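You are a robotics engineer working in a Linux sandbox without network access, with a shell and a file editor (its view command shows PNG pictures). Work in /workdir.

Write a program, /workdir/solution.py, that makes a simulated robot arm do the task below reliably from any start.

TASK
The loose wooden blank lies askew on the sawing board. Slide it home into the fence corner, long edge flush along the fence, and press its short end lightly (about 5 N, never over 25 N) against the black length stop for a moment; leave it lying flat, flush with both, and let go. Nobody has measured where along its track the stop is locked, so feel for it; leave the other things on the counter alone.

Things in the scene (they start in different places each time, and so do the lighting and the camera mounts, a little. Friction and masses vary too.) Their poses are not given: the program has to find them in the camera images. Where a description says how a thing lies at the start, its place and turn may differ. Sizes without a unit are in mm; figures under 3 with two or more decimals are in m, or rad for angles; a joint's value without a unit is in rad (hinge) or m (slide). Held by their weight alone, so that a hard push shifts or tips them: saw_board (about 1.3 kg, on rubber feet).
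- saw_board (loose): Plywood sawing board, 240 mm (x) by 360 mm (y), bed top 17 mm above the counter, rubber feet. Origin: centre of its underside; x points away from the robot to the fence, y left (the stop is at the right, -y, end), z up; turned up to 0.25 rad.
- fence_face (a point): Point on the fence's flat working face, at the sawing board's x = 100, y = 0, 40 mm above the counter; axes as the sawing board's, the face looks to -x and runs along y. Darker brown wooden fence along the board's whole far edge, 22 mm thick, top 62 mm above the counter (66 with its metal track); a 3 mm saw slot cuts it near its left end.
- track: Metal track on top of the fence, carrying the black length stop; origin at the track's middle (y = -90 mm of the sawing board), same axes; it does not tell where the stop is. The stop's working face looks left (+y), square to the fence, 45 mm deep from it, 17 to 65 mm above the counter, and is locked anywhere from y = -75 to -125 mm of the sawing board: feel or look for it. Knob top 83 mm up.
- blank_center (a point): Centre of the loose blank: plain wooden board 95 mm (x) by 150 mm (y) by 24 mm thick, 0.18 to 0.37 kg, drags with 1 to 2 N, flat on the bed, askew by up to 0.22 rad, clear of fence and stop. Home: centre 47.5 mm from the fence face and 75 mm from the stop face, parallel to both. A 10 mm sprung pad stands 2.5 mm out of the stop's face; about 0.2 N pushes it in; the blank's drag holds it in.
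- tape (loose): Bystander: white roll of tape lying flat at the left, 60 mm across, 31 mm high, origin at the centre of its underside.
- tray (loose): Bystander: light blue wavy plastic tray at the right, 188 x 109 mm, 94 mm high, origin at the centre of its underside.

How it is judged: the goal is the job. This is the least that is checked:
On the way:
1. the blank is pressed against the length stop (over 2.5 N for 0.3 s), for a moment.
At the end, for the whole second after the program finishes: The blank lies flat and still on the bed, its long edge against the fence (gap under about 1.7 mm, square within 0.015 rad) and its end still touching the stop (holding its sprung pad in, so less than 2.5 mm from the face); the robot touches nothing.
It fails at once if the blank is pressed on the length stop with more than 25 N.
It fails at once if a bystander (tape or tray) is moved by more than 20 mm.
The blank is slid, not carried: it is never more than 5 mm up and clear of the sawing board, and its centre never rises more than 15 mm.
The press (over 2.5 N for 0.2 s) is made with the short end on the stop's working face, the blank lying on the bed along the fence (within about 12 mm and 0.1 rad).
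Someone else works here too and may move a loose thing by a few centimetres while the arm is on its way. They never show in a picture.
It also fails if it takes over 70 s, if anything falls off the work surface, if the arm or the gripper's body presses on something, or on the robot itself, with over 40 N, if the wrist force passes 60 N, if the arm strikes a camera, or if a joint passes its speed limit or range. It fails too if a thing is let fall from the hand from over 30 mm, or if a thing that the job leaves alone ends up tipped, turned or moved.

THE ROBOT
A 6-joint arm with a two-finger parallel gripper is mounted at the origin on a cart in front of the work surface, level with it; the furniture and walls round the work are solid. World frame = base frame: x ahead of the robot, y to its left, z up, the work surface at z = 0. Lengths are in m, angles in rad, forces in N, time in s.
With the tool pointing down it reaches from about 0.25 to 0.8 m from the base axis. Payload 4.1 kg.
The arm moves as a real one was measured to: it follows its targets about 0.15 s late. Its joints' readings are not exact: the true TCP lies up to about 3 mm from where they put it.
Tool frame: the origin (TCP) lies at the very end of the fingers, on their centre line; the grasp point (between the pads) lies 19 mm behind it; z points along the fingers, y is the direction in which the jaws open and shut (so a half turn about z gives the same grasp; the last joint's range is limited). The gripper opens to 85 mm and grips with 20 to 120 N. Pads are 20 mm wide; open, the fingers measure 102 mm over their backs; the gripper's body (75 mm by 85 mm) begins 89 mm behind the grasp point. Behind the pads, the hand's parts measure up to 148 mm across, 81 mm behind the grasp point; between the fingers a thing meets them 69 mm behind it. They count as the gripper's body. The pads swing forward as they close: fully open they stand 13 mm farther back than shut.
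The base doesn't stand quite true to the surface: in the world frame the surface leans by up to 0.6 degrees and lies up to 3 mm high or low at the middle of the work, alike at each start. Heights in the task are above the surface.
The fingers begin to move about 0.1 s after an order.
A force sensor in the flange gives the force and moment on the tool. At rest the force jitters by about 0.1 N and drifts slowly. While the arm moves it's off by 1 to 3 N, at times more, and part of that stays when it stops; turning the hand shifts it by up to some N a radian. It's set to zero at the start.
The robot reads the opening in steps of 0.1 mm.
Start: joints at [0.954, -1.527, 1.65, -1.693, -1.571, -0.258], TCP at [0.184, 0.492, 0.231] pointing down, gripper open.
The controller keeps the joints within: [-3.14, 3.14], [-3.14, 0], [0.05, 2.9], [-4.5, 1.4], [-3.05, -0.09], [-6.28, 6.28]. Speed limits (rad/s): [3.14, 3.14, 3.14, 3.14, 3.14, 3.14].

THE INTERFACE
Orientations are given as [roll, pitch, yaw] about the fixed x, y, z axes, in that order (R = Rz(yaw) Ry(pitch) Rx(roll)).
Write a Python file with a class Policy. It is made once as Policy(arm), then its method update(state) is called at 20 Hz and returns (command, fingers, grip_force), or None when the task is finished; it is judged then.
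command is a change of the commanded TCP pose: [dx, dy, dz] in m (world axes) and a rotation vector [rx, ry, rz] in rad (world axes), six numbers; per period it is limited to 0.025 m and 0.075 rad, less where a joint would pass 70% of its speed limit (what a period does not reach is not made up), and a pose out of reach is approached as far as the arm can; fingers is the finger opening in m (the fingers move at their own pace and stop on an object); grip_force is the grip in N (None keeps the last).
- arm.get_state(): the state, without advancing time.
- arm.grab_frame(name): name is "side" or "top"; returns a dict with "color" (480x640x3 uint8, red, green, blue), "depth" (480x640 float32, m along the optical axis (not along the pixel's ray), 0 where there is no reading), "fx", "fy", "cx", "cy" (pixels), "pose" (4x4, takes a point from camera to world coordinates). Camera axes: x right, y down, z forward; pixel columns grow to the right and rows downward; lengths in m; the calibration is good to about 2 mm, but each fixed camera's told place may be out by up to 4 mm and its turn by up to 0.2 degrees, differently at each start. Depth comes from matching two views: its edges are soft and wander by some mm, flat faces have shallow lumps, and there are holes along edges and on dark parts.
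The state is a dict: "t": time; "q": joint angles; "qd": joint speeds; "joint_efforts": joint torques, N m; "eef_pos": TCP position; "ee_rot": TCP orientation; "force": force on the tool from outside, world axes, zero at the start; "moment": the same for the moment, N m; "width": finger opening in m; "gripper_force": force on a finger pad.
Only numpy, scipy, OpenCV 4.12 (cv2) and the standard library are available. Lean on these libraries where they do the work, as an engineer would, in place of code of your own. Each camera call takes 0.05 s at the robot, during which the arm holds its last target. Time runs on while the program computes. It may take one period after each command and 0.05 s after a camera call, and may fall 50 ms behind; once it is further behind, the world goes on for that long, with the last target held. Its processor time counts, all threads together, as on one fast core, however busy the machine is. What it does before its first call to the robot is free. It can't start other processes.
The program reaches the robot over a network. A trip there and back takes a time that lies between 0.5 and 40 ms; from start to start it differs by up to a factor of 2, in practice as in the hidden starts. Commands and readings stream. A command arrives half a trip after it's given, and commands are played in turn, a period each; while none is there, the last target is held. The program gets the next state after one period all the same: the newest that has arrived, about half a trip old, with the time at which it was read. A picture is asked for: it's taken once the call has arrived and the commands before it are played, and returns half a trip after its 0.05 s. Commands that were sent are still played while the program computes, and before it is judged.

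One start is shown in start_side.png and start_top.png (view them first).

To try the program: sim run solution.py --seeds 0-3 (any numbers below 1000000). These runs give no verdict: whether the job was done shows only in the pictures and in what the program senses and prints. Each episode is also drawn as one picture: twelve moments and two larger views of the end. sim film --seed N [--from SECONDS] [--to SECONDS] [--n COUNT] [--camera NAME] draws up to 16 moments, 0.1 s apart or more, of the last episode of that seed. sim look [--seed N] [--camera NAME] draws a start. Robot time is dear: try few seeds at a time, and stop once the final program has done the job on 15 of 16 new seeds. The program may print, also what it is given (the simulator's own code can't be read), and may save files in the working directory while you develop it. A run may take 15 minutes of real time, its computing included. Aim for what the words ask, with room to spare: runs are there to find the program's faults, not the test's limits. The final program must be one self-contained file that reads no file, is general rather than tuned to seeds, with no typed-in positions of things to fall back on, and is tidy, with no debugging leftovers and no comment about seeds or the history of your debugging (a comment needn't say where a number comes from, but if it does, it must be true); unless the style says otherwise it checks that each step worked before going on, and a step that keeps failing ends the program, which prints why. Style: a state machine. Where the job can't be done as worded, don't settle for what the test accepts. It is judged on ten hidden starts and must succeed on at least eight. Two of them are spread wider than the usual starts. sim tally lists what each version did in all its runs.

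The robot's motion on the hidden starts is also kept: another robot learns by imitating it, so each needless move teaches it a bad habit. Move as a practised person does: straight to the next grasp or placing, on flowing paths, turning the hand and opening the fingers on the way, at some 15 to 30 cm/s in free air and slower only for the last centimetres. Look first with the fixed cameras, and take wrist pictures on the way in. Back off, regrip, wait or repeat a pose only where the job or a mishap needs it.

View /workdir/start_side.png

View /workdir/start_top.png

```bash
cd /workdir; ls -la; sim --help; sim run --help; sim look --help; sim film --help; python3 -c "import numpy, scipy, cv2, sys; print(sys.version, numpy.__version__, scipy.__version__, cv2.__version__)"; nproc
```

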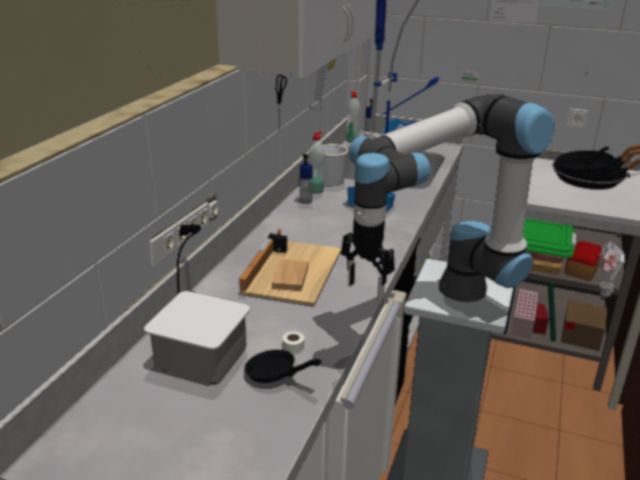

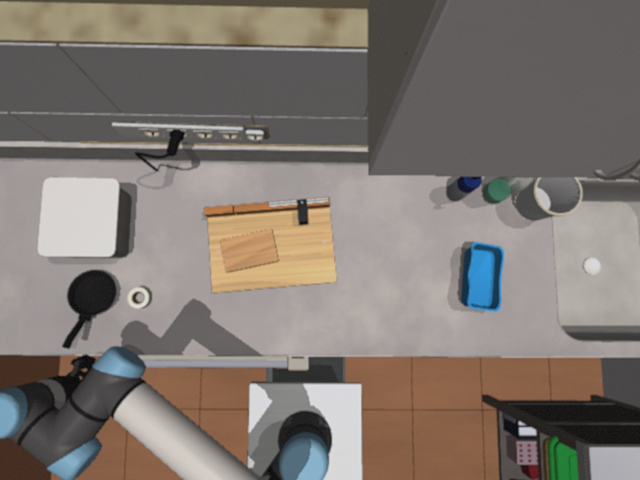

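```text
total 724
drwxr-xr-x  3 agent agent   4096 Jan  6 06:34 .
drwxr-xr-x 23 root  root    4096 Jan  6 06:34 ..
drwxr-xr-x  2 agent agent   4096 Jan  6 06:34 pics
-rw-r--r--  1 agent agent 337796 Jan  1  1970 start_side.png
-rw-r--r--  1 agent agent 388638 Jan  1  1970 start_top.png
usage: sim [-h] {run,look,film,tally} ...

positional arguments:
  {run,look,film,tally}

options:
  -h, --help            show this help message and exit
usage: sim run [-h] [--seeds SEEDS] [--film] program

positional arguments:
  program

options:
  -h, --help     show this help message and exit
  --seeds SEEDS
  --film
usage: sim look [-h] [--seed SEED] [--camera CAMERA]

options:
  -h, --help       show this help message and exit
  --seed SEED
  --camera CAMERA
usage: sim film [-h] [--seed SEED] [--from START] [--to STOP] [--n N]
                [--camera CAMERA]

options:
  -h, --help       show this help message and exit
  --seed SEED
  --from START
  --to STOP
  --n N
  --camera CAMERA
3.13.15 (main, Aug  5 2026, 12:25:43) [GCC 15.3.0] 2.3.5 1.16.1 4.12.0
4
```

```bash
cd /workdir; mkdir -p dev data; cat > dev/grab.py <<'E'
import numpy as np, pickle, time, os
class Policy:
    def __init__(s, arm):
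        s.arm=arm
        st=arm.get_state(); print(st)
        fr={'top':[arm.grab_frame('top') for _ in range(3)],'side':[arm.grab_frame('side') for _ in range(2)],'state':st}
        n=len([f for f in os.listdir('/workdir/data') if f.startswith('g')])
        pickle.dump(fr,open('/workdir/data/g%02d.pkl'%n,'wb'))
        print(n, arm.get_state()['t'])
        for k in ('top','side'):
            f=fr[k][0]; print(k,f['fx'],f['fy'],f['cx'],f['cy']); print(f['pose'])
    def update(s,state): return None
E
sim run dev/grab.py --seeds 0-5; ls data pics
```

```text
seed 0: ran (1.62 s)
  peaks (forces smoothed over 0.04 s; joint_speed as a share of its limit): {'wrist_N': 0.02, 'joint_speed': 0.0}
  printed:
    {'t': 0.0, 'q': array([ 0.953892, -1.527108,  1.649616, -1.6932  , -1.5708  , -0.25812 ]), 'qd': array([ 3.79358029e-04, -1.41261869e-04, -8.38426405e-04, -7.48560175e-04,
           -6.46945862e-05, -2.33153451e-04]), 'joint_efforts': array([-6.20552884e-02, -2.46944818e+01, -2.29629227e+01, -2.56535305e+00,
           -4.23400517e-03,  1.71446721e-02]), 'eef_pos': array([0.18434894, 0.49154889, 0.23115494]), 'ee_rot': array([-3.14156957e+00,  1.01808248e-04,  1.21201200e+00]), 'force': array([0., 0., 0.]), 'moment': array([-4.26964389e-05, -6.00752536e-04,  3.63401457e-04]), 'gripper_force': 0.0, 'width': 0.085412}
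    1 0.3167
    top 472.0739217683195 472.0739217683195 316.804113301094 245.9834899667414
    [[ 0.0040765  -0.99186492  0.12722954  0.3625103 ]
     [-0.99998041 -0.00464756 -0.00419183  0.00633944]
     [ 0.00474903 -0.12720996 -0.99186444  1.36880106]
     [ 0.          0.          0.          1.        ]]
    side 652.8012522197608 652.8012522197608 313.9866186706364 242.6417958986997
    [[-0.93728003 -0.14910552  0.31507727 -0.19589074]
     [-0.34842964  0.42706359 -0.83439408  1.84194984]
     [-0.01014527 -0.89184317 -0.45223095  1.07724382]
     [ 0.          0.          0.          1.        ]]
seed 1: ran (1.62 s)
  peaks (forces smoothed over 0.04 s; joint_speed as a share of its limit): {'wrist_N': 0.02, 'joint_speed': 0.0}
  printed:
    {'t': 0.0, 'q': array([ 0.953904, -1.527096,  1.649604, -1.693212, -1.5708  , -0.258096]), 'qd': array([-0.00032441,  0.00035484, -0.00068833, -0.00036736,  0.00189367,
            0.00065484]), 'joint_efforts': array([ -0.05275648, -24.75071162, -22.94169956,  -2.55898496,
             0.04315063,   0.0399242 ]), 'eef_pos': array([0.18434813, 0.49155828, 0.23115592]), 'ee_rot': array([-3.14157264e+00,  9.02062690e-05,  1.21200000e+00]), 'force': array([0., 0., 0.]), 'moment': array([0.00696306, 0.00464177, 0.00262376]), 'gripper_force': 0.0, 'width': 0.085412}
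    3 0.3167
    top 472.0739217683195 472.0739217683195 316.804113301094 245.9834899667414
    [[-0.01926448 -0.99453618  0.10259959  0.36475044]
     [-0.99977762  0.01828164 -0.01051114 -0.00511369]
     [ 0.00857802 -0.10277927 -0.9946672   1.36592784]
     [ 0.          0.          0.          1.        ]]
    side 652.8012522197608 652.8012522197608 313.9866186706364 242.6417958986997
    [[-0.94040731 -0.15400636  0.30317672 -0.1782876 ]
     [-0.34002964  0.43566319 -0.83341312  1.8472095 ]
     [-0.00373202 -0.88683687 -0.46206757  1.10013359]
     [ 0.          0.          0.          1.        ]]
seed 2: ran (1.64 s)
  peaks (forces smoothed over 0.04 s; joint_speed as a share of its limit): {'wrist_N': 0.02, 'joint_speed': 0.0}
  printed:
    {'t': 0.0, 'q': array([ 0.953916, -1.527096,  1.649604, -1.6932  , -1.570812, -0.258084]), 'qd': array([-4.51318831e-04, -2.80558665e-04,  8.27901052e-04,  4.21883449e-05,
            1.40054178e-03, -9.81475715e-04]), 'joint_efforts': array([-6.19012440e-02, -2.47885099e+01, -2.29645984e+01, -2.56620789e+00,
           -3.43090954e-04, -3.08959003e-02]), 'eef_pos': array([0.18434311, 0.49155533, 0.23115472]), 'ee_rot': array([-3.14158118e+00,  1.04871820e-04,  1.21200000e+00]), 'force': array([0., 0., 0.]), 'moment': array([-0.00010689,  0.00101158,  0.00076283]), 'gripper_force': 0.0, 'width': 0.085412}
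    2 0.3333
    top 472.0739217683195 472.0739217683195 316.804113301094 245.9834899667414
    [[-2.89450641e-02 -9.92039560e-01  1.22554862e-01  3.49358228e-01]
     [-9.99575564e-01  2.91310395e-02 -2.74449941e-04 -1.16118172e-02]
     [-3.29788532e-03 -1.22510789e-01 -9.92461702e-01  1.39263106e+00]
     [ 0.00000000e+00  0.00000000e+00  0.00000000e+00  1.00000000e+00]]
    side 652.8012522197608 652.8012522197608 313.9866186706364 242.6417958986997
    [[-0.93620776 -0.14648582  0.3194635  -0.17377943]
     [-0.35098311  0.43639419 -0.82847509  1.84091094]
     [-0.01805217 -0.8877511  -0.45996968  1.09486834]
     [ 0.          0.          0.          1.        ]]
seed 3: ran (1.62 s)
  peaks (forces smoothed over 0.04 s; joint_speed as a share of its limit): {'wrist_N': 0.02, 'joint_speed': 0.0}
  printed:
    {'t': 0.0, 'q': array([ 0.953904, -1.527096,  1.649592, -1.6932  , -1.570776, -0.258096]), 'qd': array([-0.00061892,  0.00068393,  0.0002921 ,  0.00024477,  0.00058284,
           -0.00074248]), 'joint_efforts': array([-9.77908431e-02, -2.48520148e+01, -2.29742588e+01, -2.51810012e+00,
            1.98917844e-02, -6.15689920e-03]), 'eef_pos': array([0.18434242, 0.49156303, 0.23116058]), 'ee_rot': array([-3.14154943e+00,  8.40805070e-05,  1.21200000e+00]), 'force': array([0., 0., 0.]), 'moment': array([-0.00548163,  0.00085857,  0.00417879]), 'gripper_force': 0.0, 'width': 0.085412}
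    0 0.3083
    top 472.0739217683195 472.0739217683195 316.804113301094 245.9834899667414
    [[-1.25324426e-02 -9.93842783e-01  1.10088421e-01  3.64825593e-01]
     [-9.99918289e-01  1.27337439e-02  1.12564980e-03 -1.21747449e-02]
     [-2.52055669e-03 -1.10065318e-01 -9.93921160e-01  1.38791961e+00]
     [ 0.00000000e+00  0.00000000e+00  0.00000000e+00  1.00000000e+00]]
    side 652.8012522197608 652.8012522197608 313.9866186706364 242.6417958986997
    [[-0.92585928 -0.19808909  0.32178457 -0.19618514]
     [-0.37671996  0.4175406  -0.82688688  1.83755169]
     [ 0.02943914 -0.88680356 -0.46120795  1.09129924]
     [ 0.          0.          0.          1.        ]]
seed 4: ran (1.69 s, 0.06 s of it while the program computed)
  peaks (forces smoothed over 0.04 s; joint_speed as a share of its limit): {'wrist_N': 0.02, 'joint_speed': 0.0}
  printed:
    {'t': 0.0, 'q': array([ 0.953904, -1.527096,  1.649604, -1.693188, -1.570788, -0.258096]), 'qd': array([-2.40780614e-04,  4.16434555e-04, -1.08743901e-04, -7.79271621e-04,
            3.14164141e-04,  8.93017251e-06]), 'joint_efforts': array([-6.93794570e-02, -2.48217806e+01, -2.29744509e+01, -2.54920308e+00,
           -3.86917115e-02, -2.34727862e-02]), 'eef_pos': array([0.18434082, 0.49155438, 0.23115352]), 'ee_rot': array([-3.14155491e+00,  1.10348453e-04,  1.21200000e+00]), 'force': array([0., 0., 0.]), 'moment': array([ 0.0009724 , -0.00181871,  0.00851067]), 'gripper_force': 0.0, 'width': 0.085412}
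    5 0.3833
    top 472.0739217683195 472.0739217683195 316.804113301094 245.9834899667414
    [[-0.0314112  -0.99113572  0.12908649  0.36652192]
     [-0.99947768  0.03016562 -0.01159351 -0.00662323]
     [ 0.00759677 -0.12938324 -0.99156556  1.36339773]
     [ 0.          0.          0.          1.        ]]
    side 652.8012522197608 652.8012522197608 313.9866186706364 242.6417958986997
    [[-0.92833214 -0.19098067  0.31894486 -0.18917631]
     [-0.37075974  0.41300256 -0.83184499  1.84916988]
     [ 0.02714127 -0.89048036 -0.4542115   1.10067112]
     [ 0.          0.          0.          1.        ]]
seed 5: ran (1.79 s, 0.13 s of it while the program computed)
  peaks (forces smoothed over 0.04 s; joint_speed as a share of its limit): {'wrist_N': 0.02, 'joint_speed': 0.0}
  printed:
    {'t': 0.0, 'q': array([ 0.953904, -1.527108,  1.649604, -1.693212, -1.570788, -0.25812 ]), 'qd': array([ 0.00014699,  0.0012495 , -0.00031543, -0.00123334,  0.00109754,
           -0.00024915]), 'joint_efforts': array([-6.51379520e-02, -2.49003717e+01, -2.30174007e+01, -2.52943907e+00,
           -5.02006330e-02,  1.99559915e-02]), 'eef_pos': array([0.18434463, 0.49155975, 0.23116201]), 'ee_rot': array([-3.14156410e+00,  7.55401702e-05,  1.21202400e+00]), 'force': array([0., 0., 0.]), 'moment': array([-0.00819059, -0.00288072, -0.00069877]), 'gripper_force': 0.0, 'width': 0.085412}
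    4 0.4833
    top 472.0739217683195 472.0739217683195 316.804113301094 245.9834899667414
    [[-0.01840079 -0.9907584   0.13438454  0.3404112 ]
     [-0.99982242  0.01768699 -0.00650369 -0.00599902]
     [ 0.00406673 -0.13448035 -0.99090792  1.39290421]
     [ 0.          0.          0.          1.        ]]
    side 652.8012522197608 652.8012522197608 313.9866186706364 242.6417958986997
    [[-0.94021767 -0.14483996  0.30824035 -0.16628238]
     [-0.34021787  0.44082448 -0.83061759  1.83717158]
     [-0.01557327 -0.88583021 -0.46374811  1.08489013]
     [ 0.          0.          0.          1.        ]]
6 run
data:
g00.pkl
g01.pkl
g02.pkl
g03.pkl
g04.pkl
g05.pkl

pics:
```

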